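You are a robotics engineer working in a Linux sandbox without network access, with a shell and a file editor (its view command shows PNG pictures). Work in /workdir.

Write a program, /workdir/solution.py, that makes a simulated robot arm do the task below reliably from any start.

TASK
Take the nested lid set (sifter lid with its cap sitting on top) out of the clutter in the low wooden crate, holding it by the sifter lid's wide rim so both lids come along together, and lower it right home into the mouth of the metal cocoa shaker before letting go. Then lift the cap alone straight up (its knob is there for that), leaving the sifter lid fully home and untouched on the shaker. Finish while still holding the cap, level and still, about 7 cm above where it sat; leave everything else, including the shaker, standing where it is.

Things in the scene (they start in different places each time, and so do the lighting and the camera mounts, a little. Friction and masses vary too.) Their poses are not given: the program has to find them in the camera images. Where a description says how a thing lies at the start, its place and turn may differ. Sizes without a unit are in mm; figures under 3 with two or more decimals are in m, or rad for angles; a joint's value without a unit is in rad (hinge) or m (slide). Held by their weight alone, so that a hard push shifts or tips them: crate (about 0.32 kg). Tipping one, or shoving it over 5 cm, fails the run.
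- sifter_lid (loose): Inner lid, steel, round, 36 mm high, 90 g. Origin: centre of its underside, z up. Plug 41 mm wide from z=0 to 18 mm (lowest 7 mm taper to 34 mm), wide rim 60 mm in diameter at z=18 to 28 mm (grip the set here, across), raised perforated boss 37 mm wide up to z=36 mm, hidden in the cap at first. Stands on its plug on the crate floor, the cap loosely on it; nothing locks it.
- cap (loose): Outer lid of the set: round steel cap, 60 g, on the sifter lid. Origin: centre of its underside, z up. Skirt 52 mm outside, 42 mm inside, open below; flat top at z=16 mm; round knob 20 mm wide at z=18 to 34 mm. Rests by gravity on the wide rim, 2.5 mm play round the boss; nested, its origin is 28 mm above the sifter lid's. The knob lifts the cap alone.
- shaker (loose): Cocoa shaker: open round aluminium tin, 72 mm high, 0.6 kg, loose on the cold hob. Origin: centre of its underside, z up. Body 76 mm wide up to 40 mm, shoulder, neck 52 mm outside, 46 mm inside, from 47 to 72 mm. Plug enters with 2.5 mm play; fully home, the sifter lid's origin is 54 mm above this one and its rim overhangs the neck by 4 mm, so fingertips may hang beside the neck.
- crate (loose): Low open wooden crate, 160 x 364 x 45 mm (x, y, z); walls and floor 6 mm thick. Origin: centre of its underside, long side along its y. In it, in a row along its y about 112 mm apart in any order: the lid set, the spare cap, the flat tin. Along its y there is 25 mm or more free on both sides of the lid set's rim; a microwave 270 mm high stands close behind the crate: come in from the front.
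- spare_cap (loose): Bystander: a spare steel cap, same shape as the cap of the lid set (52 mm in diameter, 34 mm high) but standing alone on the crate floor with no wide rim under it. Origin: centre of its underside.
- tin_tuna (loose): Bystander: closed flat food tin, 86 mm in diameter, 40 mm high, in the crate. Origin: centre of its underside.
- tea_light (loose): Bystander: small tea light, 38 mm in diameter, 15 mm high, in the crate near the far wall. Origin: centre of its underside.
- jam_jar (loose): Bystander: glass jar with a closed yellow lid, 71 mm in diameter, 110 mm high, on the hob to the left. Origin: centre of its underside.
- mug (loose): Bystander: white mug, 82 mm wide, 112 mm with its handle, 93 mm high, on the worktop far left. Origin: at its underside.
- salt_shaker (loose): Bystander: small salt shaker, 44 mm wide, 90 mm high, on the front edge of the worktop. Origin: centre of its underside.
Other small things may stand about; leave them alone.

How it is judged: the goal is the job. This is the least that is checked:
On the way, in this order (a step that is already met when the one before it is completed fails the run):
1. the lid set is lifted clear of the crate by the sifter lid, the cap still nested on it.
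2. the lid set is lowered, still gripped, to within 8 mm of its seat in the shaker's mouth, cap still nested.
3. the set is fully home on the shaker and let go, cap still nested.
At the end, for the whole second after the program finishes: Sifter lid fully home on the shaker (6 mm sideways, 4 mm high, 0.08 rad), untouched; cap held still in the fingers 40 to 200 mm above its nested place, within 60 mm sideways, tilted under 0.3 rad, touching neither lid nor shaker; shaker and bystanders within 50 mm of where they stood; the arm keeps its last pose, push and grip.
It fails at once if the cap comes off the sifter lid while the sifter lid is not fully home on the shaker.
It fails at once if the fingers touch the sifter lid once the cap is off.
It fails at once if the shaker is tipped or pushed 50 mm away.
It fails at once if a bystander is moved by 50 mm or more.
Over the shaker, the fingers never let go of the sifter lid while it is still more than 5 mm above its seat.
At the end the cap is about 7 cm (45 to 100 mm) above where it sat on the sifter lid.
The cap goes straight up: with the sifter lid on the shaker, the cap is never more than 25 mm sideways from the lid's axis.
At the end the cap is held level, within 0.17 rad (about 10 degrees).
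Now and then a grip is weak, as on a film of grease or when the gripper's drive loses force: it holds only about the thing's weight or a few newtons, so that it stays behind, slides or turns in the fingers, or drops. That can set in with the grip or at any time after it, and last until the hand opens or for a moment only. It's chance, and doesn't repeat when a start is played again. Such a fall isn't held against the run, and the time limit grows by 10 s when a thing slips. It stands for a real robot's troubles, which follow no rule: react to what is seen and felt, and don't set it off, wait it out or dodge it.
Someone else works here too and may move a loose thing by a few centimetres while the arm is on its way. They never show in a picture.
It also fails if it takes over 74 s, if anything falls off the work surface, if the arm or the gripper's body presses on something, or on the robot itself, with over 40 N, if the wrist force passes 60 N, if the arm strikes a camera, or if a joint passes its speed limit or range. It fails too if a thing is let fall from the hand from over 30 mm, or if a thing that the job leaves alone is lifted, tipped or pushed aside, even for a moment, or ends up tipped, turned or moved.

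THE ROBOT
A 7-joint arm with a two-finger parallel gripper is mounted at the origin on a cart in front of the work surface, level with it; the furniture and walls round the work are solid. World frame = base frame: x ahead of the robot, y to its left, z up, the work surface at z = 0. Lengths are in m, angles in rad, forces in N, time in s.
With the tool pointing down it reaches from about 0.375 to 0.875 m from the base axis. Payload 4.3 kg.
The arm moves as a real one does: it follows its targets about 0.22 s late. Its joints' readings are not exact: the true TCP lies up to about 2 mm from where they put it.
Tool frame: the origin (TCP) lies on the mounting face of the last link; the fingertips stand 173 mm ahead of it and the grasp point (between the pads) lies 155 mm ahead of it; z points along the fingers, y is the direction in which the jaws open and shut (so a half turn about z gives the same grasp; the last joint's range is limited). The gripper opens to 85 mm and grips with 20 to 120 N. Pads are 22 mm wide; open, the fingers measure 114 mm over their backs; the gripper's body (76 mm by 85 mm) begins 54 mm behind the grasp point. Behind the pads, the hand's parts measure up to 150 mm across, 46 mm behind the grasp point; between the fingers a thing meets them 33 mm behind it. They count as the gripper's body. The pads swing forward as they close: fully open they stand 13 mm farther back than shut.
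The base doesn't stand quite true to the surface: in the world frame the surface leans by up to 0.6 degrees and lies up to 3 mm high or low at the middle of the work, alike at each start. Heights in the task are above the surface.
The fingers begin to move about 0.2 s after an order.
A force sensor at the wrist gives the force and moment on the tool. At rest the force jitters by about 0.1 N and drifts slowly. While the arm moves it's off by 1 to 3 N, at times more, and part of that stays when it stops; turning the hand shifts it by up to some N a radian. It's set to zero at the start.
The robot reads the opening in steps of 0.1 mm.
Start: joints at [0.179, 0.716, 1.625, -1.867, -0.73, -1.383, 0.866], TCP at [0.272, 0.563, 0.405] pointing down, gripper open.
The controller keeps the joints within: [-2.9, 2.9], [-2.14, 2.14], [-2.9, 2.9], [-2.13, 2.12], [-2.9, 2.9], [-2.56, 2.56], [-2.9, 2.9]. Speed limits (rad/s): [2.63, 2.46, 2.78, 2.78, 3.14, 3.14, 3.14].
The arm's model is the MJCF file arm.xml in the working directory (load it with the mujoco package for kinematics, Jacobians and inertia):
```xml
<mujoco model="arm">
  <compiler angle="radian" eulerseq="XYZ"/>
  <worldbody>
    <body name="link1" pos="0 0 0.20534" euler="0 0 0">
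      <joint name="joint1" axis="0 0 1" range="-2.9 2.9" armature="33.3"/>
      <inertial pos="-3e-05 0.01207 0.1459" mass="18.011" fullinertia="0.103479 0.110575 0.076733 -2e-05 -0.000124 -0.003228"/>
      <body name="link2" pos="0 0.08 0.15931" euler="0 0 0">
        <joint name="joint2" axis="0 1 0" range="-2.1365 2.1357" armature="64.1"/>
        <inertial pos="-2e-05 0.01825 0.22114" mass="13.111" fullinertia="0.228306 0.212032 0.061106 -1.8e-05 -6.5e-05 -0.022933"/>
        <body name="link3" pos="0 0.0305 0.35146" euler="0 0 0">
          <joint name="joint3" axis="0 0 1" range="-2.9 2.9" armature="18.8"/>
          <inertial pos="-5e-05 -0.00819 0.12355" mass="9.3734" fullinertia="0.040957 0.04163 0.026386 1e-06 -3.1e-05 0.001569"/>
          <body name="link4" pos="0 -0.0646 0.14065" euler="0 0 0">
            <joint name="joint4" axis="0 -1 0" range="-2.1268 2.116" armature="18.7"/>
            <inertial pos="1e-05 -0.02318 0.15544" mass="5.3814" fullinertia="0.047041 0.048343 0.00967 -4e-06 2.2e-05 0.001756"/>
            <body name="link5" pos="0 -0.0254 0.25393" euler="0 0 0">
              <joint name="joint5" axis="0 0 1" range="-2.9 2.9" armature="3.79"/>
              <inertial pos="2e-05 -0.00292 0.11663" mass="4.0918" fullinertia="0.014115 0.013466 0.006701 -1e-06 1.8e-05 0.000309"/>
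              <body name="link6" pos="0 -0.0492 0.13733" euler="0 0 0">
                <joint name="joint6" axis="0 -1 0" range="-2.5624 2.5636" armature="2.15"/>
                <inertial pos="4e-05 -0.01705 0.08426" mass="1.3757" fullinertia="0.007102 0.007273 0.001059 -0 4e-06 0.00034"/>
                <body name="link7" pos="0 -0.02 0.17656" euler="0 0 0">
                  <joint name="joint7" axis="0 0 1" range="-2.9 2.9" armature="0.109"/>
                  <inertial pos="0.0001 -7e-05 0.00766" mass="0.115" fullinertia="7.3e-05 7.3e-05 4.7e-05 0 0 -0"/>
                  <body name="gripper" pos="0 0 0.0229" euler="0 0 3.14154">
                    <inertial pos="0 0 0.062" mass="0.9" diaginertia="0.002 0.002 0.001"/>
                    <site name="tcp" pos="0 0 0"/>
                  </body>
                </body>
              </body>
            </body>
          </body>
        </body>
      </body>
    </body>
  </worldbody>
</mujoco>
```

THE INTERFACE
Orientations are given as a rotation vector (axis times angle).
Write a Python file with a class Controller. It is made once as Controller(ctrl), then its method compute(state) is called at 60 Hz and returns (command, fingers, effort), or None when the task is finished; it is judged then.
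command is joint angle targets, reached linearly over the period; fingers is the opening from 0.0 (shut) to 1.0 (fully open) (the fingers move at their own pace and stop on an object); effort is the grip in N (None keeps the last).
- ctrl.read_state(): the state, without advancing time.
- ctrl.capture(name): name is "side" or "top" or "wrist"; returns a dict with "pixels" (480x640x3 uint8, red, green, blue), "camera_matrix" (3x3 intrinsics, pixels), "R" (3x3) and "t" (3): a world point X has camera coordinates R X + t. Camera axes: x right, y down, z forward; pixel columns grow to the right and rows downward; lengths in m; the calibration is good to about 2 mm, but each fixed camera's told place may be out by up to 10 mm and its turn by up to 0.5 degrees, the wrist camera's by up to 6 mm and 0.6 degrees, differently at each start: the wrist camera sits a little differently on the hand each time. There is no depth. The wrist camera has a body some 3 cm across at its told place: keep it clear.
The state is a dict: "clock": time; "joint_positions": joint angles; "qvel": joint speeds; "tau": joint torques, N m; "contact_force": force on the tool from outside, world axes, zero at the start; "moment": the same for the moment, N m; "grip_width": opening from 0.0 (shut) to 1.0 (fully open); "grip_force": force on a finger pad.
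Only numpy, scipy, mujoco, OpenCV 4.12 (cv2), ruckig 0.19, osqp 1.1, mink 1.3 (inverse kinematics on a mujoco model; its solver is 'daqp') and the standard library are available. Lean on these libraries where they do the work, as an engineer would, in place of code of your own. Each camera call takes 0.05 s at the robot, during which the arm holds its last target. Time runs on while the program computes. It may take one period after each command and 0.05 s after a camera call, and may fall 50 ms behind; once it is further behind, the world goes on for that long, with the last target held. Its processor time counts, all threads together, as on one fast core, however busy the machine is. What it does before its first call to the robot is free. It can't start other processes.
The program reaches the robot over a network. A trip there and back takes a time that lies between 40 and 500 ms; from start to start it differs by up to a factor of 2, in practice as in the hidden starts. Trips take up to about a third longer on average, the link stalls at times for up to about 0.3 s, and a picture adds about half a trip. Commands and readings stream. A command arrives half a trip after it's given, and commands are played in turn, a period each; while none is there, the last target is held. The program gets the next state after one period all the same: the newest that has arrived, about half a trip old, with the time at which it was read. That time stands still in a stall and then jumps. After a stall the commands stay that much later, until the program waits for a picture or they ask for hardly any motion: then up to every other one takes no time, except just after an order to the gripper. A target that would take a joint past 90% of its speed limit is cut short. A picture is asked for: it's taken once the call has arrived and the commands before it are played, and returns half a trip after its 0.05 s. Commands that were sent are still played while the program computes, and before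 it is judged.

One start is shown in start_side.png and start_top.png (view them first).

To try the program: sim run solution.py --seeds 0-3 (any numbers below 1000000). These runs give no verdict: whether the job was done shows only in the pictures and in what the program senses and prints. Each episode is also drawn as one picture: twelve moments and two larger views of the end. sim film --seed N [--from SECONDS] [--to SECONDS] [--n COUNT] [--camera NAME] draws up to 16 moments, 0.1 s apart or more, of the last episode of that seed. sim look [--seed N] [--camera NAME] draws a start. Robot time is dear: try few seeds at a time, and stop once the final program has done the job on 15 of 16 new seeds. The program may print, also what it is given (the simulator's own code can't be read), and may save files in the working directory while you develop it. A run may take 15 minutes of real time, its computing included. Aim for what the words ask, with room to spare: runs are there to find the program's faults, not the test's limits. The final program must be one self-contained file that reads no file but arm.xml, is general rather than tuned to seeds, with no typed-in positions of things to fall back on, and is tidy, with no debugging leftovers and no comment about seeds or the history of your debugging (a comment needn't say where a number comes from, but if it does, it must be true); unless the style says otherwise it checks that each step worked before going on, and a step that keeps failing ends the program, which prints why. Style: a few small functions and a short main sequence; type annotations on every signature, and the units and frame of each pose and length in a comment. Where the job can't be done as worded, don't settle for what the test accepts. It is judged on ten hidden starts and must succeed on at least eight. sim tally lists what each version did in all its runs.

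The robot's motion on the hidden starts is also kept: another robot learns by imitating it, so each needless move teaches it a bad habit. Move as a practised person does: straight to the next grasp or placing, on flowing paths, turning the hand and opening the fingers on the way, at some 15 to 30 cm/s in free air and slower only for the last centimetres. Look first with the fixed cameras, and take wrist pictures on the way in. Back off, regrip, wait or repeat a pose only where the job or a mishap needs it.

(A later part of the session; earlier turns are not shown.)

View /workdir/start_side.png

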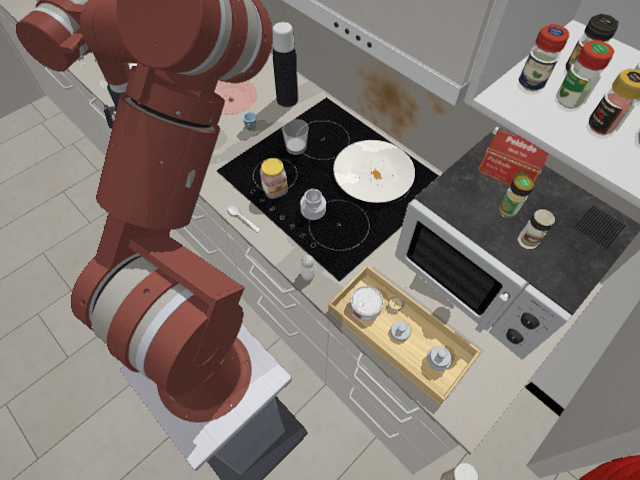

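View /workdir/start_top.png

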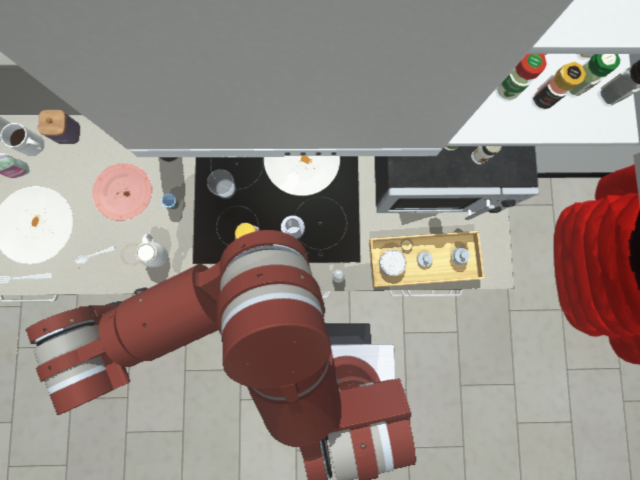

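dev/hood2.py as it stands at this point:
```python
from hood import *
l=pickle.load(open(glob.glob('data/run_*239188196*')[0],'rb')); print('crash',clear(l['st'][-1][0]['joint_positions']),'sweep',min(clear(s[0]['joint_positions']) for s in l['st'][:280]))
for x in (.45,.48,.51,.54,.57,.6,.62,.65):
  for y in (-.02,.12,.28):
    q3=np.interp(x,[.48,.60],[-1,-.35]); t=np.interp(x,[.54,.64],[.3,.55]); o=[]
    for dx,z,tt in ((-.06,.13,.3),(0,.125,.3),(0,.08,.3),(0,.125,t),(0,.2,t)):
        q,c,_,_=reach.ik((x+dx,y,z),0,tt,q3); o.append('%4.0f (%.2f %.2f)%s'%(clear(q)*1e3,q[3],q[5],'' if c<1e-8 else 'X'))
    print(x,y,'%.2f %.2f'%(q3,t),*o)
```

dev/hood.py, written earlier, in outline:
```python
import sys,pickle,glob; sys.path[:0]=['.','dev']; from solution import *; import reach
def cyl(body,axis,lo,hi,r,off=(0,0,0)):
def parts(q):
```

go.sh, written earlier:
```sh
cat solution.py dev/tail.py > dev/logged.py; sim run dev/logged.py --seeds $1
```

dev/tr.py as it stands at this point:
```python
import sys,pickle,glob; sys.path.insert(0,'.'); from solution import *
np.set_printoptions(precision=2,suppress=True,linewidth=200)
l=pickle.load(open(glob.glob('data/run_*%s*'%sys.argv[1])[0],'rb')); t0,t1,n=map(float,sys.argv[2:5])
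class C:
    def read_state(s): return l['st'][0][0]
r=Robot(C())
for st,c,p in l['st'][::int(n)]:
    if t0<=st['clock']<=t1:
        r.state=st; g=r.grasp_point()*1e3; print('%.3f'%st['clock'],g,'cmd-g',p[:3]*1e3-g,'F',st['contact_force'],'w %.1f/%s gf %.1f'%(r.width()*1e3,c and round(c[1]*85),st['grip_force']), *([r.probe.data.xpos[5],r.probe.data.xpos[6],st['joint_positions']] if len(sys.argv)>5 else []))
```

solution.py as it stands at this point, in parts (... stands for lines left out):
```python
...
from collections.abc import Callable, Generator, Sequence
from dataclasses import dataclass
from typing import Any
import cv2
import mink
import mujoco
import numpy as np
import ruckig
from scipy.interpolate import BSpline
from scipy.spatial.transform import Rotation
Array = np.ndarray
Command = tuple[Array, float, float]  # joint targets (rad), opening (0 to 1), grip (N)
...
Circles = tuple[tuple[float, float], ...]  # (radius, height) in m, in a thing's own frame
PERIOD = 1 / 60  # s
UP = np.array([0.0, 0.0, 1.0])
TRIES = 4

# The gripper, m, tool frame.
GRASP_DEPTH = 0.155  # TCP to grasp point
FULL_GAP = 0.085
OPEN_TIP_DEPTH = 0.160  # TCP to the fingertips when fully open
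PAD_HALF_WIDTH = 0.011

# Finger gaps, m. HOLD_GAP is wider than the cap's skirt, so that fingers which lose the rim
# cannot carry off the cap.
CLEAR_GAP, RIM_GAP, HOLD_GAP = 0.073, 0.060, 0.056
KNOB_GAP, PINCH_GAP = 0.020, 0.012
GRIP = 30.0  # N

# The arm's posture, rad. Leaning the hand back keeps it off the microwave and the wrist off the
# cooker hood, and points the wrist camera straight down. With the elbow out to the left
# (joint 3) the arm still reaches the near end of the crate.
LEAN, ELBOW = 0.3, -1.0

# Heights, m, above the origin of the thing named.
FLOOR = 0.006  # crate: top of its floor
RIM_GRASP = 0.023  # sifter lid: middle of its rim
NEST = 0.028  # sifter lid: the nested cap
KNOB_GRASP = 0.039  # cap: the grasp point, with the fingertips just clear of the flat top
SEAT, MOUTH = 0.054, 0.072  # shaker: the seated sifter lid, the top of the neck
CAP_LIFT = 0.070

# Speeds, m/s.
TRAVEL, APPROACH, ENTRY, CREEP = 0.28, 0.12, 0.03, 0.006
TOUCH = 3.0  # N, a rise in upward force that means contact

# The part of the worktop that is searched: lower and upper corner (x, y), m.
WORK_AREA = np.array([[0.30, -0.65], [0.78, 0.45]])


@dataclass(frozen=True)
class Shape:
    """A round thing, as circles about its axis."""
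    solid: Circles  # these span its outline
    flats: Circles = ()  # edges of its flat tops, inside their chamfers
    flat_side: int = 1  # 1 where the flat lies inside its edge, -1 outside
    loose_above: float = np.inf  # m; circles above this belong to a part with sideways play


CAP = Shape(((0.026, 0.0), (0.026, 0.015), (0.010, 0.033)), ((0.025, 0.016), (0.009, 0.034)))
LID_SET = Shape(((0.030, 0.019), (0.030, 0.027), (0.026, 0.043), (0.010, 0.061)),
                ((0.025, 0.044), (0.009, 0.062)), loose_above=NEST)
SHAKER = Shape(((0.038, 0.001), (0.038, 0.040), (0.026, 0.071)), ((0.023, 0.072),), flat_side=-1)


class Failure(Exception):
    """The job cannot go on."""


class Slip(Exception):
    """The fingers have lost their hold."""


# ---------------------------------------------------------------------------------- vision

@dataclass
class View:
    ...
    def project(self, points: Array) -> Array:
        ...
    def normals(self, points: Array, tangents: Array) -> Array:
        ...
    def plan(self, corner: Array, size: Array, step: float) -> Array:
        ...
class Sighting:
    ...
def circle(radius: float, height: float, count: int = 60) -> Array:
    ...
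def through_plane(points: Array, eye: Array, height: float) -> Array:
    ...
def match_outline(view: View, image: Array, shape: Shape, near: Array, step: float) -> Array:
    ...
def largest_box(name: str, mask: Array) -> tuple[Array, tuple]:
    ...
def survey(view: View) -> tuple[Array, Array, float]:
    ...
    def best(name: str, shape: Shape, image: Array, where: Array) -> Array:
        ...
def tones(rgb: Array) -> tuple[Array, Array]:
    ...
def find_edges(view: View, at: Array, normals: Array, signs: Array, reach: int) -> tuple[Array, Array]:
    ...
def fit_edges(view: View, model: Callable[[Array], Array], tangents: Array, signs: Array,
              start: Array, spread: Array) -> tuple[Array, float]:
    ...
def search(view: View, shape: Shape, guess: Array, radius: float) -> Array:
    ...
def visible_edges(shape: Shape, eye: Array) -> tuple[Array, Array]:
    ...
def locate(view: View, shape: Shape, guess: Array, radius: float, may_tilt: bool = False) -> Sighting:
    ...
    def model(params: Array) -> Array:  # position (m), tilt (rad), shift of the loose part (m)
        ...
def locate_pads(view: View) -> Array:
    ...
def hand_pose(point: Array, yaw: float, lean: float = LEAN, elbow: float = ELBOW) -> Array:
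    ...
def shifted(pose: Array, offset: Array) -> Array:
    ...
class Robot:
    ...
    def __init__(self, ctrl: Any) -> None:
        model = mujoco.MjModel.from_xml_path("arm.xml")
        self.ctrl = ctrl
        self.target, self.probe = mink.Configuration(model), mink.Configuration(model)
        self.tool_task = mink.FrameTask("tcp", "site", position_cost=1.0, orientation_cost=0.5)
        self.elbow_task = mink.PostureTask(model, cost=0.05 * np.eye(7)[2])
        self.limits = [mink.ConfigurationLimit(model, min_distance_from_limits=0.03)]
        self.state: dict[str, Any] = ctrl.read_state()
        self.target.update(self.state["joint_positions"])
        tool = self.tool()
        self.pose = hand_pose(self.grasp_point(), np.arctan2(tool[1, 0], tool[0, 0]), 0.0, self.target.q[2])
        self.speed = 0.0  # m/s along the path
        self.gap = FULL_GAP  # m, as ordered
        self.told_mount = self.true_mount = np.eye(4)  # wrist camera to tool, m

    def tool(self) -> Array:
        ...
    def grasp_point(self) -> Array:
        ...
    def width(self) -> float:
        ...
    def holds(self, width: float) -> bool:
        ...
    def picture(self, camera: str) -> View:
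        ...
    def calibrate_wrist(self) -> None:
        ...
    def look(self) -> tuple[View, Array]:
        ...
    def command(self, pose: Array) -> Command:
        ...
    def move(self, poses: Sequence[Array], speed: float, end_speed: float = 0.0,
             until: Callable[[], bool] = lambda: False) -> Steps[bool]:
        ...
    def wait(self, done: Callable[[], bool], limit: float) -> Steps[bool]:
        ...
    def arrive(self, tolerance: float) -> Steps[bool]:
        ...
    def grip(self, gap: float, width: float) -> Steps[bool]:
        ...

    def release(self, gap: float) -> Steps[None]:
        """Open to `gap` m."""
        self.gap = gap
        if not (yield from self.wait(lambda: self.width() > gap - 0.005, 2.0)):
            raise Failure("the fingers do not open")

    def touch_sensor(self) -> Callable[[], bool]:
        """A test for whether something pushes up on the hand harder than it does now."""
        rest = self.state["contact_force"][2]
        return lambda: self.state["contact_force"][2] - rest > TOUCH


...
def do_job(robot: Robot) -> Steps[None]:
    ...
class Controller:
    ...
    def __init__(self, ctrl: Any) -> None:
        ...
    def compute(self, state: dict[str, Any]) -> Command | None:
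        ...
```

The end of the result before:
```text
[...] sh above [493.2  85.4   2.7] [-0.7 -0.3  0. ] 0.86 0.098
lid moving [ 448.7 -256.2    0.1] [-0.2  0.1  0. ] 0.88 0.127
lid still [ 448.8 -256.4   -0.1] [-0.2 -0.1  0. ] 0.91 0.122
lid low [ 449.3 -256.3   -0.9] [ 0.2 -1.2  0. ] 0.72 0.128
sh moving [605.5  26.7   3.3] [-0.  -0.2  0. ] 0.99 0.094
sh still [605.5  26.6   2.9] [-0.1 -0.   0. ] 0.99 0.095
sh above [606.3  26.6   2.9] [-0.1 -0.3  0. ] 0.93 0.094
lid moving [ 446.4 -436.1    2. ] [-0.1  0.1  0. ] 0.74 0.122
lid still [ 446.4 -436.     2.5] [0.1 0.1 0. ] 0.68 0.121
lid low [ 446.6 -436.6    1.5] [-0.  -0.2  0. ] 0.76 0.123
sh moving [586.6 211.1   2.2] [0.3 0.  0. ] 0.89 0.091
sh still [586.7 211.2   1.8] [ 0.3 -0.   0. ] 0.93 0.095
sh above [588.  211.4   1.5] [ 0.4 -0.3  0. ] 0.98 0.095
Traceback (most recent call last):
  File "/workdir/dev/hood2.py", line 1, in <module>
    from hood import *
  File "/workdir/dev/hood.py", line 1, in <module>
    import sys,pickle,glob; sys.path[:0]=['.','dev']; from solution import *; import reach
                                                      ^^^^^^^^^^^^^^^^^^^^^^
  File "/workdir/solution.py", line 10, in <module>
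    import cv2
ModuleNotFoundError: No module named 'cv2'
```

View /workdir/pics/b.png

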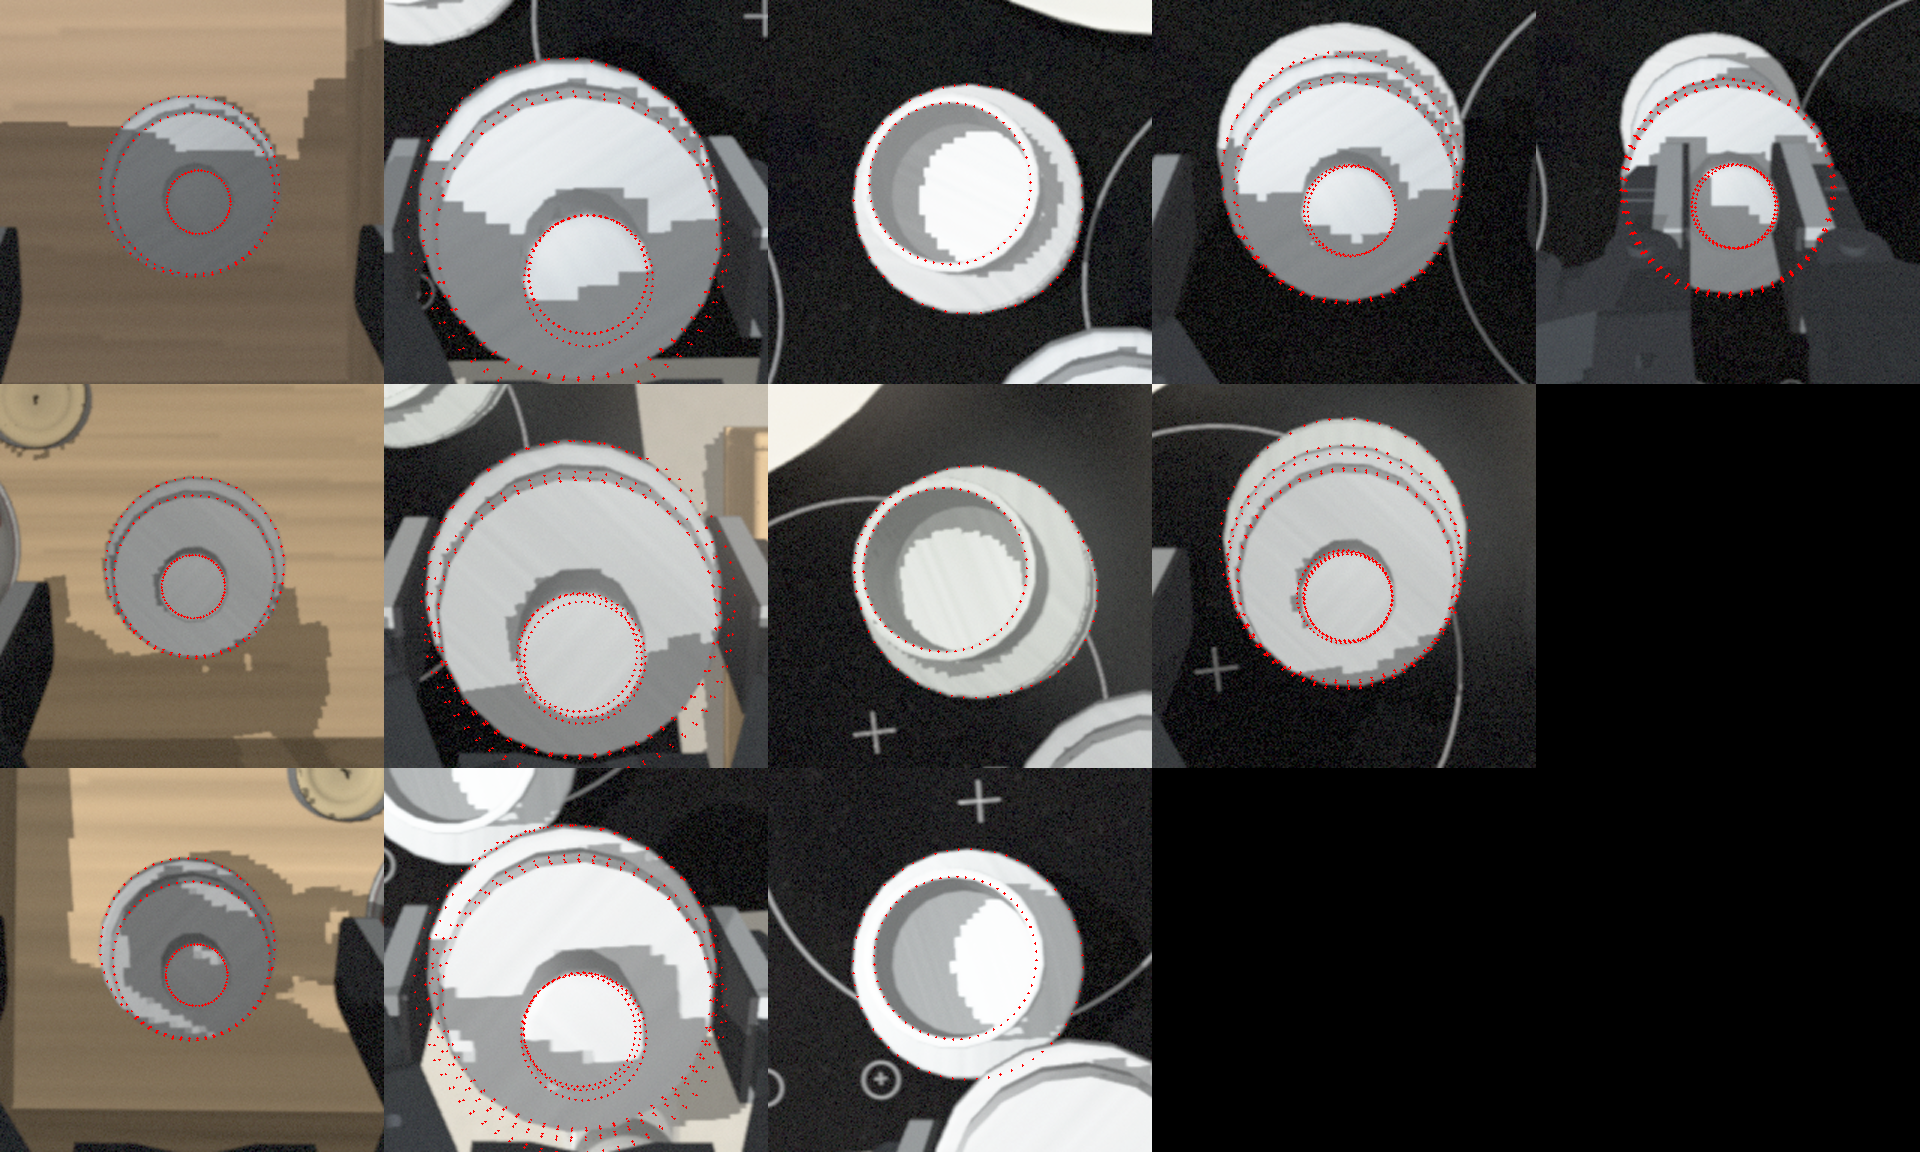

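```bash
cd /workdir; sed -i '1s/^/import sys; sys.path.insert(0,"dev")\n/' dev/hood2.py; python dev/hood2.py
cat > dev/radii.py <<'E'
import sys,pickle,glob; sys.path.insert(0,'.'); from solution import *; import solution as S
np.set_printoptions(precision=2,suppress=True,linewidth=200)
ims=[]
for key,zl,zs in (('934026546',6.6,.4),('239188196',5.7,2.8),('076182730',3.0,.3)):
    l=pickle.load(open(glob.glob('data/run_*%s*'%key)[0],'rb'))
    for j,(i,pose,nm,guess,a,k,*_) in enumerate(l['loc'][:4]):
        p=l['pics'][i][1]; v=View(p['pixels'],p['camera_matrix'],pose); sh=getattr(S,nm); s=locate(v,sh,guess,*a)
        z=[zl*1e-3,guess[2]+.023-(29.9-zl)*1e-3,zs*1e-3,(zs+54)*1e-3][j]; eye=pose[:3,3]
        pos=s.position+(eye-s.position)*(z-s.position[2])/(eye[2]-s.position[2]-.04)*[1,1,0]; pos[2]=z
        body,sg=visible_edges(sh,eye-pos); n=v.normals(body+pos,np.cross(UP,body)); at=v.project(body+pos); e,f=find_edges(v,at,n,sg,5)
        mm=((e-at)*n).sum(1)*(eye[2]-z-body[:,2])/455*1e3; out=np.sign(((v.project(body*[1.01,1.01,1]+pos)-at)*n).sum(1)); mm*=out
        print(key,nm,j,*['%d/%d: %.2f(%d)'%(r*1e3,h*1e3,np.median(mm[m]),m.sum()) for r,h in sh.solid+sh.flats if (m:=f&np.isclose(body[:,2],h)).sum()>3],out[0])
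E
python dev/radii.py
```

```text
crash 0.006328849334675971 sweep 0.05065160586389034
0.45 -0.02 -1.00 0.30  163 (-2.14 -0.66)  111 (-2.00 -0.72)  135 (-2.02 -0.77)  111 (-2.00 -0.72)   96 (-1.96 -0.70)
0.45 0.12 -1.00 0.30  185 (-2.09 -0.57)  133 (-1.96 -0.65)  148 (-1.97 -0.68)  133 (-1.96 -0.65)  140 (-1.92 -0.65)
0.45 0.28 -1.00 0.30  260 (-1.88 -0.63)  198 (-1.77 -0.69)  206 (-1.78 -0.68)  198 (-1.77 -0.69)  191 (-1.74 -0.73)
0.48 -0.02 -1.00 0.30  135 (-2.07 -0.69)   87 (-1.92 -0.75)  113 (-1.94 -0.78)   87 (-1.92 -0.75)   67 (-1.88 -0.74)
0.48 0.12 -1.00 0.30  158 (-2.02 -0.61)  110 (-1.89 -0.68)  129 (-1.90 -0.70)  110 (-1.89 -0.68)  107 (-1.85 -0.69)
0.48 0.28 -1.00 0.30  228 (-1.83 -0.66)  170 (-1.71 -0.71)  183 (-1.72 -0.70)  170 (-1.71 -0.71)  162 (-1.68 -0.76)
0.51 -0.02 -0.84 0.30  111 (-2.02 -0.57)   69 (-1.88 -0.63)   97 (-1.89 -0.64)   69 (-1.88 -0.63)   50 (-1.85 -0.67)
0.51 0.12 -0.84 0.30  147 (-1.98 -0.50)  101 (-1.84 -0.57)  120 (-1.85 -0.57)  101 (-1.84 -0.57)   97 (-1.82 -0.63)
0.51 0.28 -0.84 0.30  216 (-1.81 -0.56)  165 (-1.68 -0.62)  178 (-1.68 -0.59)  165 (-1.68 -0.62)  134 (-1.65 -0.70)
0.54 -0.02 -0.67 0.30   95 (-1.98 -0.48)   60 (-1.84 -0.54)   90 (-1.84 -0.53)   60 (-1.84 -0.54)   36 (-1.81 -0.62)
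0.54 0.12 -0.67 0.30  144 (-1.96 -0.42)   99 (-1.81 -0.50)  118 (-1.81 -0.47)   99 (-1.81 -0.50)   89 (-1.79 -0.59)
0.54 0.28 -0.67 0.30  190 (-1.80 -0.49)  143 (-1.66 -0.56)  175 (-1.66 -0.51)  143 (-1.66 -0.56)  106 (-1.63 -0.67)
0.57 -0.02 -0.51 0.37   87 (-1.96 -0.42)   59 (-1.81 -0.48)   91 (-1.81 -0.44)   64 (-1.86 -0.40)   44 (-1.85 -0.48)
0.57 0.12 -0.51 0.37  148 (-1.95 -0.37)  102 (-1.80 -0.45)  124 (-1.79 -0.40)  117 (-1.86 -0.33)  104 (-1.85 -0.44)
0.57 0.28 -0.51 0.37  166 (-1.79 -0.45)  122 (-1.65 -0.52)  157 (-1.65 -0.46)  148 (-1.72 -0.39)  108 (-1.70 -0.53)
0.6 -0.02 -0.35 0.45   88 (-1.95 -0.37)   64 (-1.79 -0.44)   92 (-1.79 -0.38)   68 (-1.89 -0.26)   55 (-1.89 -0.35)
0.6 0.12 -0.35 0.45  140 (-1.95 -0.34)  102 (-1.78 -0.42)  120 (-1.79 -0.35)  150 (-1.92 -0.16)  105 (-1.92 -0.29)
0.6 0.28 -0.35 0.45  146 (-1.80 -0.44)  105 (-1.64 -0.51)  142 (-1.65 -0.43)  163 (-1.83 -0.23)  117 (-1.78 -0.40)
0.62 -0.02 -0.35 0.50   77 (-1.90 -0.40)   60 (-1.74 -0.47)   81 (-1.74 -0.41)   61 (-1.87 -0.24)   46 (-1.88 -0.30)
0.62 0.12 -0.35 0.50  125 (-1.89 -0.37)   92 (-1.73 -0.45)  108 (-1.73 -0.38)  150 (-1.91 -0.10)  106 (-1.92 -0.22)
0.62 0.28 -0.35 0.50  129 (-1.74 -0.46)   93 (-1.59 -0.53)  133 (-1.59 -0.46)  176 (-1.87 -0.14)  121 (-1.80 -0.33)
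0.65 -0.02 -0.35 0.55   64 (-1.82 -0.44)   45 (-1.66 -0.51)   63 (-1.66 -0.45)   53 (-1.82 -0.23)   28 (-1.83 -0.27)
0.65 0.12 -0.35 0.55  105 (-1.81 -0.41)   70 (-1.64 -0.50)   91 (-1.65 -0.43)  137 (-1.86 -0.07)   99 (-1.89 -0.17)
0.65 0.28 -0.35 0.55  108 (-1.67 -0.50)   80 (-1.50 -0.58)  119 (-1.51 -0.51)  160 (-1.93 -0.02)  119 (-1.79 -0.27)
934026546 LID_SET 0 30/19: -0.66(6) 30/27: -0.32(42) 26/43: -0.36(12) 25/44: -0.86(59) 9/62: -0.46(40) -1.0
934026546 LID_SET 1 30/19: -1.10(12) 30/27: -0.59(22) 26/43: 0.09(29) 25/44: -0.01(54) 9/62: -0.46(20) -1.0
934026546 SHAKER 2 38/1: 0.27(14) 38/40: 0.45(49) 23/72: 0.10(47) -1.0
934026546 LID_SET 3 30/19: -0.44(12) 30/27: -0.23(26) 26/43: 0.22(24) 25/44: 0.08(51) 9/62: -0.23(21) -1.0
239188196 LID_SET 0 30/19: -0.75(11) 30/27: -0.53(36) 26/43: -0.79(15) 25/44: -0.92(60) 9/62: 0.04(60) -1.0
239188196 LID_SET 1 30/19: -0.34(12) 30/27: -0.33(22) 26/43: 0.01(29) 25/44: -0.09(50) 9/62: 0.07(26) -1.0
239188196 SHAKER 2 38/1: -0.06(19) 38/40: 0.07(34) 26/71: 0.53(15) 23/72: -0.02(57) -1.0
239188196 LID_SET 3 30/19: -0.27(10) 30/27: 0.02(28) 26/43: -0.54(24) 25/44: -0.24(53) 9/62: -0.11(60) -1.0
076182730 LID_SET 0 30/19: -0.81(20) 30/27: -0.28(23) 26/43: -0.80(22) 25/44: -0.82(56) 9/62: -0.01(46) -1.0
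076182730 LID_SET 1 30/19: -0.53(13) 30/27: 0.45(22) 26/43: -0.10(27) 25/44: 0.07(41) 9/62: -0.42(36) -1.0
076182730 SHAKER 2 38/40: 0.51(57) 23/72: 0.12(46) -1.0
```

```bash
cd /workdir; python - <<'E'
s=open('solution.py').read()
a=s.index('CAP = Shape'); b=s.index('class Failure')
s=s[:a]+'''# Radii as they appear in the wrist pictures: the lids are faceted and their edges chamfered.
CAP = Shape(((0.0255, 0.0), (0.0255, 0.015), (0.0097, 0.033)), ((0.0245, 0.016), (0.0088, 0.034)))
LID_SET = Shape(((0.0295, 0.019), (0.0295, 0.027), (0.0255, 0.043), (0.0097, 0.061)),
                ((0.0245, 0.044), (0.0088, 0.062)), loose_above=NEST)
SHAKER = Shape(((0.0383, 0.001), (0.0383, 0.040), (0.0263, 0.071)), ((0.023, 0.072),), flat_side=-1)


'''+s[b:]
s=s.replace('''class Slip(Exception):
    """The fingers have lost their hold."""''','''class Mishap(Exception):
    """A step went wrong in a way that another try may mend."""''')
s=s.replace("CLEAR_GAP, RIM_GAP, HOLD_GAP = 0.073, 0.060, 0.056\nKNOB_GAP, PINCH_GAP = 0.020, 0.012\nGRIP = 30.0","CLEAR_GAP, RIM_GAP, HOLD_GAP = 0.073, 0.059, 0.055\nREADY_GAP, KNOB_GAP, PINCH_GAP = 0.042, 0.019, 0.012\nGRIP = 22.0")
s=s.replace("0.28, 0.12, 0.03, 0.006\nTOUCH = 3.0  # N, a rise in upward force that means contact","0.28, 0.14, 0.025, 0.0035\nTOUCH, BUMP = 1.8, 5.0  # N, the rise in upward force that means contact: creeping, moving")
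s=s.replace("cost=0.05 * np.eye(7)[2]","cost=0.01 * np.eye(7)[2]")
a=s.index('    def touch_sensor'); b=s.index('class Controller')
s=s[:a]+'''    def lower(self, poses: Sequence[Array], speed: float, end_speed: float = 0.0,
              lost: Callable[[], bool] = lambda: False) -> Steps[float | None]:
        """Move down until something pushes back or `lost` holds.

        Returns the grasp point's height at the touch (m, world), or None without one.
        """
        limit = self.state["contact_force"][2] + (TOUCH if speed <= CREEP else BUMP)
        touched = lambda: self.state["contact_force"][2] > limit
        height = None

        def stop() -> bool:
            nonlocal height
            height = self.grasp_point()[2] if touched() else None
            return touched() or lost()

        yield from self.move(poses, speed, end_speed, stop)
        if height is not None:  # the target ran ahead of the stiff arm: take the load off again
            yield from self.move([shifted(self.pose, (height + 0.0005 - self.pose[2]) * UP)], APPROACH)
        return height


# ------------------------------------------------------------------------------------- job

@dataclass
class Scene:
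    """What is known so far."""
    lid: Array  # m, world: the sifter lid
    shaker: Array  # m, world
    yaw: float  # rad, about z: the crate, and so the hand's turn for taking the rim


def shaker_pose(scene: Scene, offset: Array, lean: float = LEAN) -> Array:
    """The hand at `offset` (m, world) from the shaker.

    Far back on the hob and straight ahead, the elbow comes up so that the end of the wrist's
    housing turns away from the cooker hood.
    """
    x, y, _ = scene.shaker
    rise = np.interp(x, [0.47, 0.58], [0.0, 0.6]) * np.interp(y, [0.05, 0.22], [1.0, 0.0])
    return hand_pose(scene.shaker + offset, 0.0, lean, ELBOW + rise)


def knob_pose(scene: Scene, cap: Array) -> Array:
    """The hand on the knob of a cap (m, world), leaning further back the nearer the hood is."""
    lean = np.interp(scene.shaker[0], [0.50, 0.65], [LEAN, 0.52])
    along = Rotation.from_euler("y", -lean).apply(UP)
    return shaker_pose(scene, cap - scene.shaker + KNOB_GRASP * UP + KNOB_DEPTH * along, lean)


def swing_to_crate(robot: Robot, scene: Scene) -> Steps[None]:
    """Arc round the base to above the lid set, turning the hand and the elbow on the way."""
    start, end = robot.pose, hand_pose(scene.lid + LOOK_HEIGHT * UP, scene.yaw)
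    bearings = np.arctan2([start[1], end[1]], [start[0], end[0]])
    arc = []
    for share, radius, height, turned in ((0.2, 0.63, 0.22, 0.4), (0.55, 0.53, 0.20, 0.95)):
        bearing = np.interp(share, [0, 1], bearings)
        point = [radius * np.cos(bearing), radius * np.sin(bearing), height]
        arc.append(np.r_[point, start[3:] + turned * (end - start)[3:]])
    robot.gap = CLEAR_GAP
    yield from robot.move([*arc, shifted(end, 0.07 * UP), end], TRAVEL)


def return_over_set(robot: Robot, scene: Scene) -> Steps[None]:
    """After a mishap: open the fingers and go above where the lid set was last known to be."""
    yield from robot.release(CLEAR_GAP)
    over = hand_pose(np.r_[scene.lid[:2], 0.17], scene.yaw, elbow=robot.pose[5])
    yield from robot.move([shifted(robot.pose, (over[2] - robot.pose[2]) * UP), over], TRAVEL)


def take_set(robot: Robot, scene: Scene) -> Steps[None]:
    """From above: find the lid set, on the worktop's level or the shaker's, and grip its rim."""
    view, hand = robot.look()
    for level in (FLOOR, SEAT):
        seen = locate(view, LID_SET, np.r_[scene.lid[:2], level], 0.4 * (hand[2] + 0.05))
        if seen.support > 0.55:
            break
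    else:
        raise Mishap("no upright lid set with its cap on is in sight")
    scene.lid = seen.position
    grasp = hand_pose(scene.lid + RIM_GRASP * UP, scene.yaw, elbow=robot.pose[5])
    way_in = [shifted(grasp, 0.065 * UP), shifted(grasp, 0.05 * UP), grasp]
    if (yield from robot.lower(way_in, APPROACH)) is not None:
        raise Mishap("the fingers met something beside the rim")
    yield from robot.arrive(0.005)
    if not (yield from robot.grip(HOLD_GAP, RIM_GAP)):
        raise Mishap("the grip on the rim is not firm")


def check_hold(robot: Robot, scene: Scene) -> None:
    """Note where the lid set is, and raise if it has left the fingers."""
    if not robot.holds(RIM_GAP):
        raise Mishap("the lid set slipped from the fingers")
    scene.lid = robot.grasp_point() - RIM_GRASP * UP


def carry_set(robot: Robot, scene: Scene) -> Steps[Array]:
    """Carry the set to just short of the shaker; returns the hand's pose for the seated set."""
    grip_height = robot.grasp_point()[2] - scene.lid[2]
    lookout = shaker_pose(scene, np.array([-0.055, -0.035, MOUTH + RIM_GRASP + 0.025]))
    raised = shifted(robot.pose, (lookout[2] - robot.pose[2]) * UP)
    way = [0.4 * robot.pose + 0.6 * raised, raised, 0.6 * raised + 0.4 * lookout, lookout]

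    def lost() -> bool:
        scene.lid = robot.grasp_point() - RIM_GRASP * UP
        return not robot.holds(RIM_GAP)

    if (yield from robot.move(way, TRAVEL, until=lost)):
        raise Mishap("the lid set slipped from the fingers")
    view, hand = robot.look()
    held = locate(view, LID_SET, hand - grip_height * UP, 0.012, may_tilt=True)
    shaker = locate(view, SHAKER, scene.shaker, 0.06)
    scene.shaker = shaker.position
    rim = held.position + Rotation.from_rotvec(held.tilt).apply(RIM_GRASP * UP)
    in_hand = np.r_[(hand - rim)[:2], max(grip_height, hand[2] - held.position[2])]
    print('offs', grip_height, hand[2] - held.position[2], in_hand)
    return shaker_pose(scene, SEAT * UP + in_hand)


def seat_set(robot: Robot, scene: Scene, seat: Array) -> Steps[None]:
    """Lower the set into the mouth until it is felt to rest at the `seat` pose, then let go."""
    lost = lambda: not robot.holds(RIM_GAP)
    clear = MOUTH - SEAT  # m above the seat, where the plug enters
    way_in = [shifted(seat, (clear + above) * UP) for above in (0.025, 0.018, 0.004)]
    yield from robot.move(way_in, APPROACH, ENTRY, lost)
    height = None
    for above, speed, end_speed in ((0.003, ENTRY, CREEP), (-0.006, CREEP, 0.0)):
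        if height is None and not lost():
            height = yield from robot.lower([shifted(seat, above * UP)], speed, end_speed, lost)
    check_hold(robot, scene)
    print('touch', height and height - seat[2], robot.grasp_point() - seat[:3])
    if height is None or height > seat[2] + 0.004:
        raise Failure("the lid set does not go home")
    scene.lid = scene.shaker + SEAT * UP
    yield from robot.release(CLEAR_GAP)


def lift_cap(robot: Robot, scene: Scene) -> Steps[None]:
    knob = knob_pose(scene, scene.lid + NEST * UP)
    yield from robot.move([shifted(robot.pose, 0.02 * UP), knob], APPROACH)
    robot.gap = READY_GAP
    yield robot.command(robot.pose)
    view, hand = robot.look()
    seen = locate(view, LID_SET, scene.lid, 0.012, True)
    if not (yield from robot.grip(PINCH_GAP, KNOB_GAP)):
        raise Failure("the grip on the knob is not firm")
    if (yield from robot.move([shifted(knob, CAP_LIFT * UP)], APPROACH, until=lambda: not robot.holds(KNOB_GAP))):
        robot.look()
        raise Failure("cap slipped")
    yield from robot.arrive(0.002)
    view, hand = robot.look()
    locate(view, CAP, hand - knob[:3] + scene.lid + NEST * UP, 0.012, True)


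def do_job(robot: Robot) -> Steps[None]:
    scene = Scene(*survey(robot.picture("side")))
    robot.calibrate_wrist()
    yield from swing_to_crate(robot, scene)
    for _ in range(TRIES):
        try:
            yield from take_set(robot, scene)
            seat = yield from carry_set(robot, scene)
            yield from seat_set(robot, scene, seat)
            break
        except Mishap as mishap:
            print(f"Trying again: {mishap}.")
            yield from return_over_set(robot, scene)
    else:
        raise Failure("the lid set could not be seated")
    yield from lift_cap(robot, scene)


'''+s[b:]
s=s.replace("KNOB_GRASP = 0.039  # cap: the grasp point, with the fingertips just clear of the flat top","KNOB_GRASP = 0.029  # cap: where the pads meet its knob\nLOOK_HEIGHT = 0.10  # sifter lid: the grasp point for the picture before the grasp")
s=s.replace("PAD_HALF_WIDTH = 0.011\n","PAD_HALF_WIDTH = 0.011\nKNOB_DEPTH = 0.011  # the knob is held this far beyond the grasp point, to keep the tips off the cap\n")
open('solution.py','w').write(s)
E
cat > dev/swing.py <<'E'
import sys; sys.path.insert(0,'dev')
from hood import *
class C:
    def read_state(s): return {'joint_positions':np.array([0.179, 0.716, 1.625, -1.867, -0.73, -1.383, 0.866])}
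for lid in [(.40,-.12),(.49,-.14),(.45,-.3),(.41,-.5),(.5,-.48)]:
    r=Robot(C()); Q=[];P=[]
    for c in swing_to_crate(r,Scene(np.r_[lid,.006],None,0.13)): Q.append(c[0]); P.append(r.pose)
    Q=np.array(Q);P=np.array(P); print(lid,len(Q)/60,'vmax',abs(np.diff(Q,axis=0)).max(0)*60,'q4',Q[:,3].min(),'q6',Q[:,5].max(),'hood',min(clear(q) for q in Q[::5]),'xmax',P[:,0].max()); print(P[::40,:3].tolist() and P[::40,:3].round(2).tolist())
E
python dev/swing.py
```

```text
(0.4, -0.12) 3.5833333333333335 vmax [0.869 0.651 1.394 0.099 0.957 0.854 1.44 ] q4 -2.0557146697200674 q6 -0.542328240720279 hood 0.11059541589415095 xmax 0.45524204594581946
[[0.27, 0.56, 0.25], [0.35, 0.5, 0.23], [0.43, 0.37, 0.21], [0.46, 0.2, 0.2], [0.44, 0.02, 0.18], [0.4, -0.12, 0.12]]
(0.49, -0.14) 3.65 vmax [0.681 0.652 1.4   0.119 0.962 0.856 1.22 ] q4 -1.905911868970335 q6 -0.5704845913090392 hood 0.05401723301463202 xmax 0.490351123714598
[[0.27, 0.56, 0.25], [0.35, 0.5, 0.23], [0.43, 0.37, 0.21], [0.47, 0.2, 0.2], [0.49, 0.02, 0.18], [0.49, -0.14, 0.12]]
(0.45, -0.3) 4.183333333333334 vmax [0.649 0.627 1.218 0.259 0.844 0.803 1.152] q4 -1.9357279532263407 q6 -0.5771461390203102 hood 0.04599152406642948 xmax 0.48524209638746185
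[[0.27, 0.56, 0.25], [0.35, 0.5, 0.24], [0.44, 0.36, 0.22], [0.48, 0.19, 0.21], [0.48, 0.01, 0.19], [0.47, -0.17, 0.18], [0.45, -0.3, 0.11]]
(0.41, -0.5) 4.883333333333334 vmax [0.578 0.61  1.079 0.474 0.727 0.764 1.07 ] q4 -1.96276221127172 q6 -0.5930522845780686 hood 0.04657665951759468 xmax 0.48962796007267556
[[0.27, 0.56, 0.25], [0.35, 0.49, 0.24], [0.44, 0.35, 0.22], [0.48, 0.18, 0.21], [0.49, 0.0, 0.2], [0.47, -0.18, 0.19], [0.44, -0.36, 0.17], [0.41, -0.5, 0.11]]
(0.5, -0.48) 4.8 vmax [0.544 0.616 1.13  0.515 0.746 0.778 1.046] q4 -1.9429523020128432 q6 -0.5998151420789525 hood 0.022425963553551483 xmax 0.5080426489322749
[[0.27, 0.56, 0.25], [0.35, 0.5, 0.24], [0.44, 0.36, 0.22], [0.49, 0.19, 0.21], [0.51, 0.01, 0.2], [0.51, -0.18, 0.19], [0.5, -0.36, 0.17], [0.5, -0.48, 0.11]]
```

```bash
cd /workdir; python - <<'E'
s=open('solution.py').read()
s=s.replace('''    along = Rotation.from_euler("y", -lean).apply(UP)
    return shaker_pose(scene, cap - scene.shaker + KNOB_GRASP * UP + KNOB_DEPTH * along, lean)''','''    tips = cap + (KNOB_GRASP + PAD_HALF_WIDTH * np.sin(lean)) * UP
    grasp = tips + (SHUT_TIP_DEPTH - GRASP_DEPTH) * np.array([-np.sin(lean), 0.0, np.cos(lean)])
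    return shaker_pose(scene, grasp - scene.shaker, lean)''')
s=s.replace("KNOB_GRASP = 0.029  # cap: where the pads meet its knob","KNOB_GRASP = 0.020  # cap: the pads' lowest corners on the knob, clear of the flat top")
s=s.replace("KNOB_DEPTH = 0.011  # the knob is held this far beyond the grasp point, to keep the tips off the cap\n","")
s=s.replace("OPEN_TIP_DEPTH = 0.160  # TCP to the fingertips when fully open","OPEN_TIP_DEPTH, SHUT_TIP_DEPTH = 0.160, 0.173  # TCP to the fingertips")
s=s.replace("(0.55, 0.53, 0.20, 0.95)","(0.55, 0.51, 0.19, 0.9)").replace("shifted(end, 0.07 * UP), end]","shifted(end, np.array([-0.02, 0.0, 0.06])), end]")
open('solution.py','w').write(s)
E
python dev/swing.py | grep vmax; sh dev/go.sh 1-4
```

```text
(0.4, -0.12) 3.55 vmax [0.872 0.66  1.384 0.119 1.031 0.857 1.543] q4 -2.069431247791135 q6 -0.4997888581623354 hood 0.11059541676579082 xmax 0.4422178447935572
(0.49, -0.14) 3.6166666666666667 vmax [0.664 0.652 1.391 0.196 1.    0.858 1.324] q4 -1.9628456915009656 q6 -0.5324261700661485 hood 0.0697891088101806 xmax 0.49
(0.45, -0.3) 4.15 vmax [0.63  0.627 1.211 0.329 0.85  0.805 1.222] q4 -1.9869900232300226 q6 -0.5448191113151465 hood 0.04601936725314393 xmax 0.4708638387964014
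(0.41, -0.5) 4.833333333333333 vmax [0.56  0.609 1.073 0.533 0.715 0.765 1.11 ] q4 -2.004807980830258 q6 -0.5667578464915668 hood 0.04784618501185911 xmax 0.47758739339897266
(0.5, -0.48) 4.766666666666667 vmax [0.524 0.615 1.123 0.573 0.734 0.78  1.085] q4 -1.9804968062558899 q6 -0.5733037964362686 hood 0.03730209093165823 xmax 0.5
seed 1: ran (15.98 s, 0.32 s of it while the program computed)
  peaks (forces smoothed over 0.04 s; joint_speed as a share of its limit): {'wrist_N': 16.77, 'joint_speed': 0.43}
  printed:
    data/run_1799219716339535915.pkl
      4.55 LID_SET at [ 449.3 -256.5    3.8] d [-0.7  7.5 -2.2] tilt [ 0. -0.] sup 0.81
      7.90 LID_SET at [545.8 -29.2 104.1] d [ 0.2 -0.4  0.2] tilt [-0.009 -0.022] sup 0.50
      7.90 SHAKER at [605.2  27.1   2.6] d [-0.8  9.1 -3.4] tilt [-0.  0.] sup 0.92
    offs 0.023810523495523185 0.023638597168546563 [0.0003 0.0002 0.0238]
    touch -0.0010365142629537583 [ 0.0007  0.0001 -0.0012]
      12.53 LID_SET at [605.5  27.9  58.5] d [0.3 0.8 1.9] tilt [0.008 0.014] sup 0.66
      14.52 CAP at [605.5  26.9 157.9] d [0.6 0.1 4.9] tilt [-0.004 -0.003] sup 0.57
seed 2: ran (14.75 s, 0.2 s of it while the program computed)
  peaks (forces smoothed over 0.04 s; joint_speed as a share of its limit): {'wrist_N': 32.73, 'joint_speed': 0.47}
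  printed:
    data/run_1799219716331950222.pkl
      4.28 LID_SET at [ 424.5 -155.6    3. ] d [-9.5 -9.6 -3. ] tilt [-0.  0.] sup 0.77
      7.49 LID_SET at [442.3  49.4 101.3] d [-0.9 -1.  -0.5] tilt [-0.02   0.002] sup 0.45
      7.49 SHAKER at [492.8  85.6   1.1] d [-11.2 -12.4  -4.9] tilt [-0. -0.] sup 0.82
    offs 0.0241921517838533 0.024723756232050337 [0.0008 0.0005 0.0247]
    touch 0.0015145014567732595 [0.0011 0.     0.0014]
      11.51 LID_SET at [492.2  85.9  54.5] d [-0.6  0.3 -0.6] tilt [0.005 0.027] sup 0.59
      13.43 CAP at [492.6  83.2 149. ] d [ 0.3 -1.2 -2.7] tilt [-0.049  0.001] sup 0.49
seed 3: ran (17.05 s, 0.17 s of it while the program computed)
  peaks (forces smoothed over 0.04 s; joint_speed as a share of its limit): {'wrist_N': 37.26, 'joint_speed': 0.43}
  printed:
    data/run_1799219716418663232.pkl
      4.69 LID_SET at [ 453.2 -304.5    3.4] d [-4.8  3.5 -2.6] tilt [-0.  0.] sup 0.74
      8.59 LID_SET at [474.  106.7 108.3] d [-0.5  0.6  3.6] tilt [0.027 0.024] sup 0.43
      8.59 SHAKER at [527.7 161.3   1. ] d [-6.3  5.3 -5. ] tilt [-0.  0.] sup 0.85
    offs 0.023592495535634056 0.019959346214231385 [-0.     -0.      0.0236]
    touch -0.0024551067072151184 [ 0.0009  0.0003 -0.0028]
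      13.75 LID_SET at [526.3 161.8  53.9] d [-1.4  0.4 -1.1] tilt [0.002 0.039] sup 0.63
      15.72 CAP at [527.2 160.6 152. ] d [-0.3  0.  -0.1] tilt [0.02 0.02] sup 0.49
seed 4: ran (16.6 s, 0.26 s of it while the program computed)
  peaks (forces smoothed over 0.04 s; joint_speed as a share of its limit): {'wrist_N': 28.1, 'joint_speed': 0.44}
  printed:
    data/run_1799219716250309235.pkl
      4.66 LID_SET at [ 444.6 -253.6    4.2] d [ 4.6  2.4 -1.8] tilt [-0.  0.] sup 0.95
      8.69 LID_SET at [429.5 209.2 101.7] d [-0.6 -0.8 -1.5] tilt [-0.012  0.001] sup 0.52
      8.69 SHAKER at [490.  262.   -1.1] d [ 4.   4.  -7.1] tilt [-0.  0.] sup 0.81
    offs 0.023898460616353305 0.025405935002193736 [0.0006 0.0006 0.0254]
    touch -0.0017283345654485888 [ 0.0002  0.0003 -0.002 ]
      13.44 LID_SET at [489.6 263.2  54.2] d [-0.4  1.3  1.3] tilt [0.006 0.02 ] sup 0.55
      15.22 CAP at [488.3 261.1 147.7] d [-1.  -0.3 -2. ] tilt [-0.007  0.02 ] sup 0.58
seed 1 drawn, picture: /workdir/pics/film_16_1.png
seed 2 drawn, picture: /workdir/pics/film_16_2.png
seed 3 drawn, picture: /workdir/pics/film_16_3.png
seed 4 drawn, picture: /workdir/pics/film_16_4.png
4 run
```

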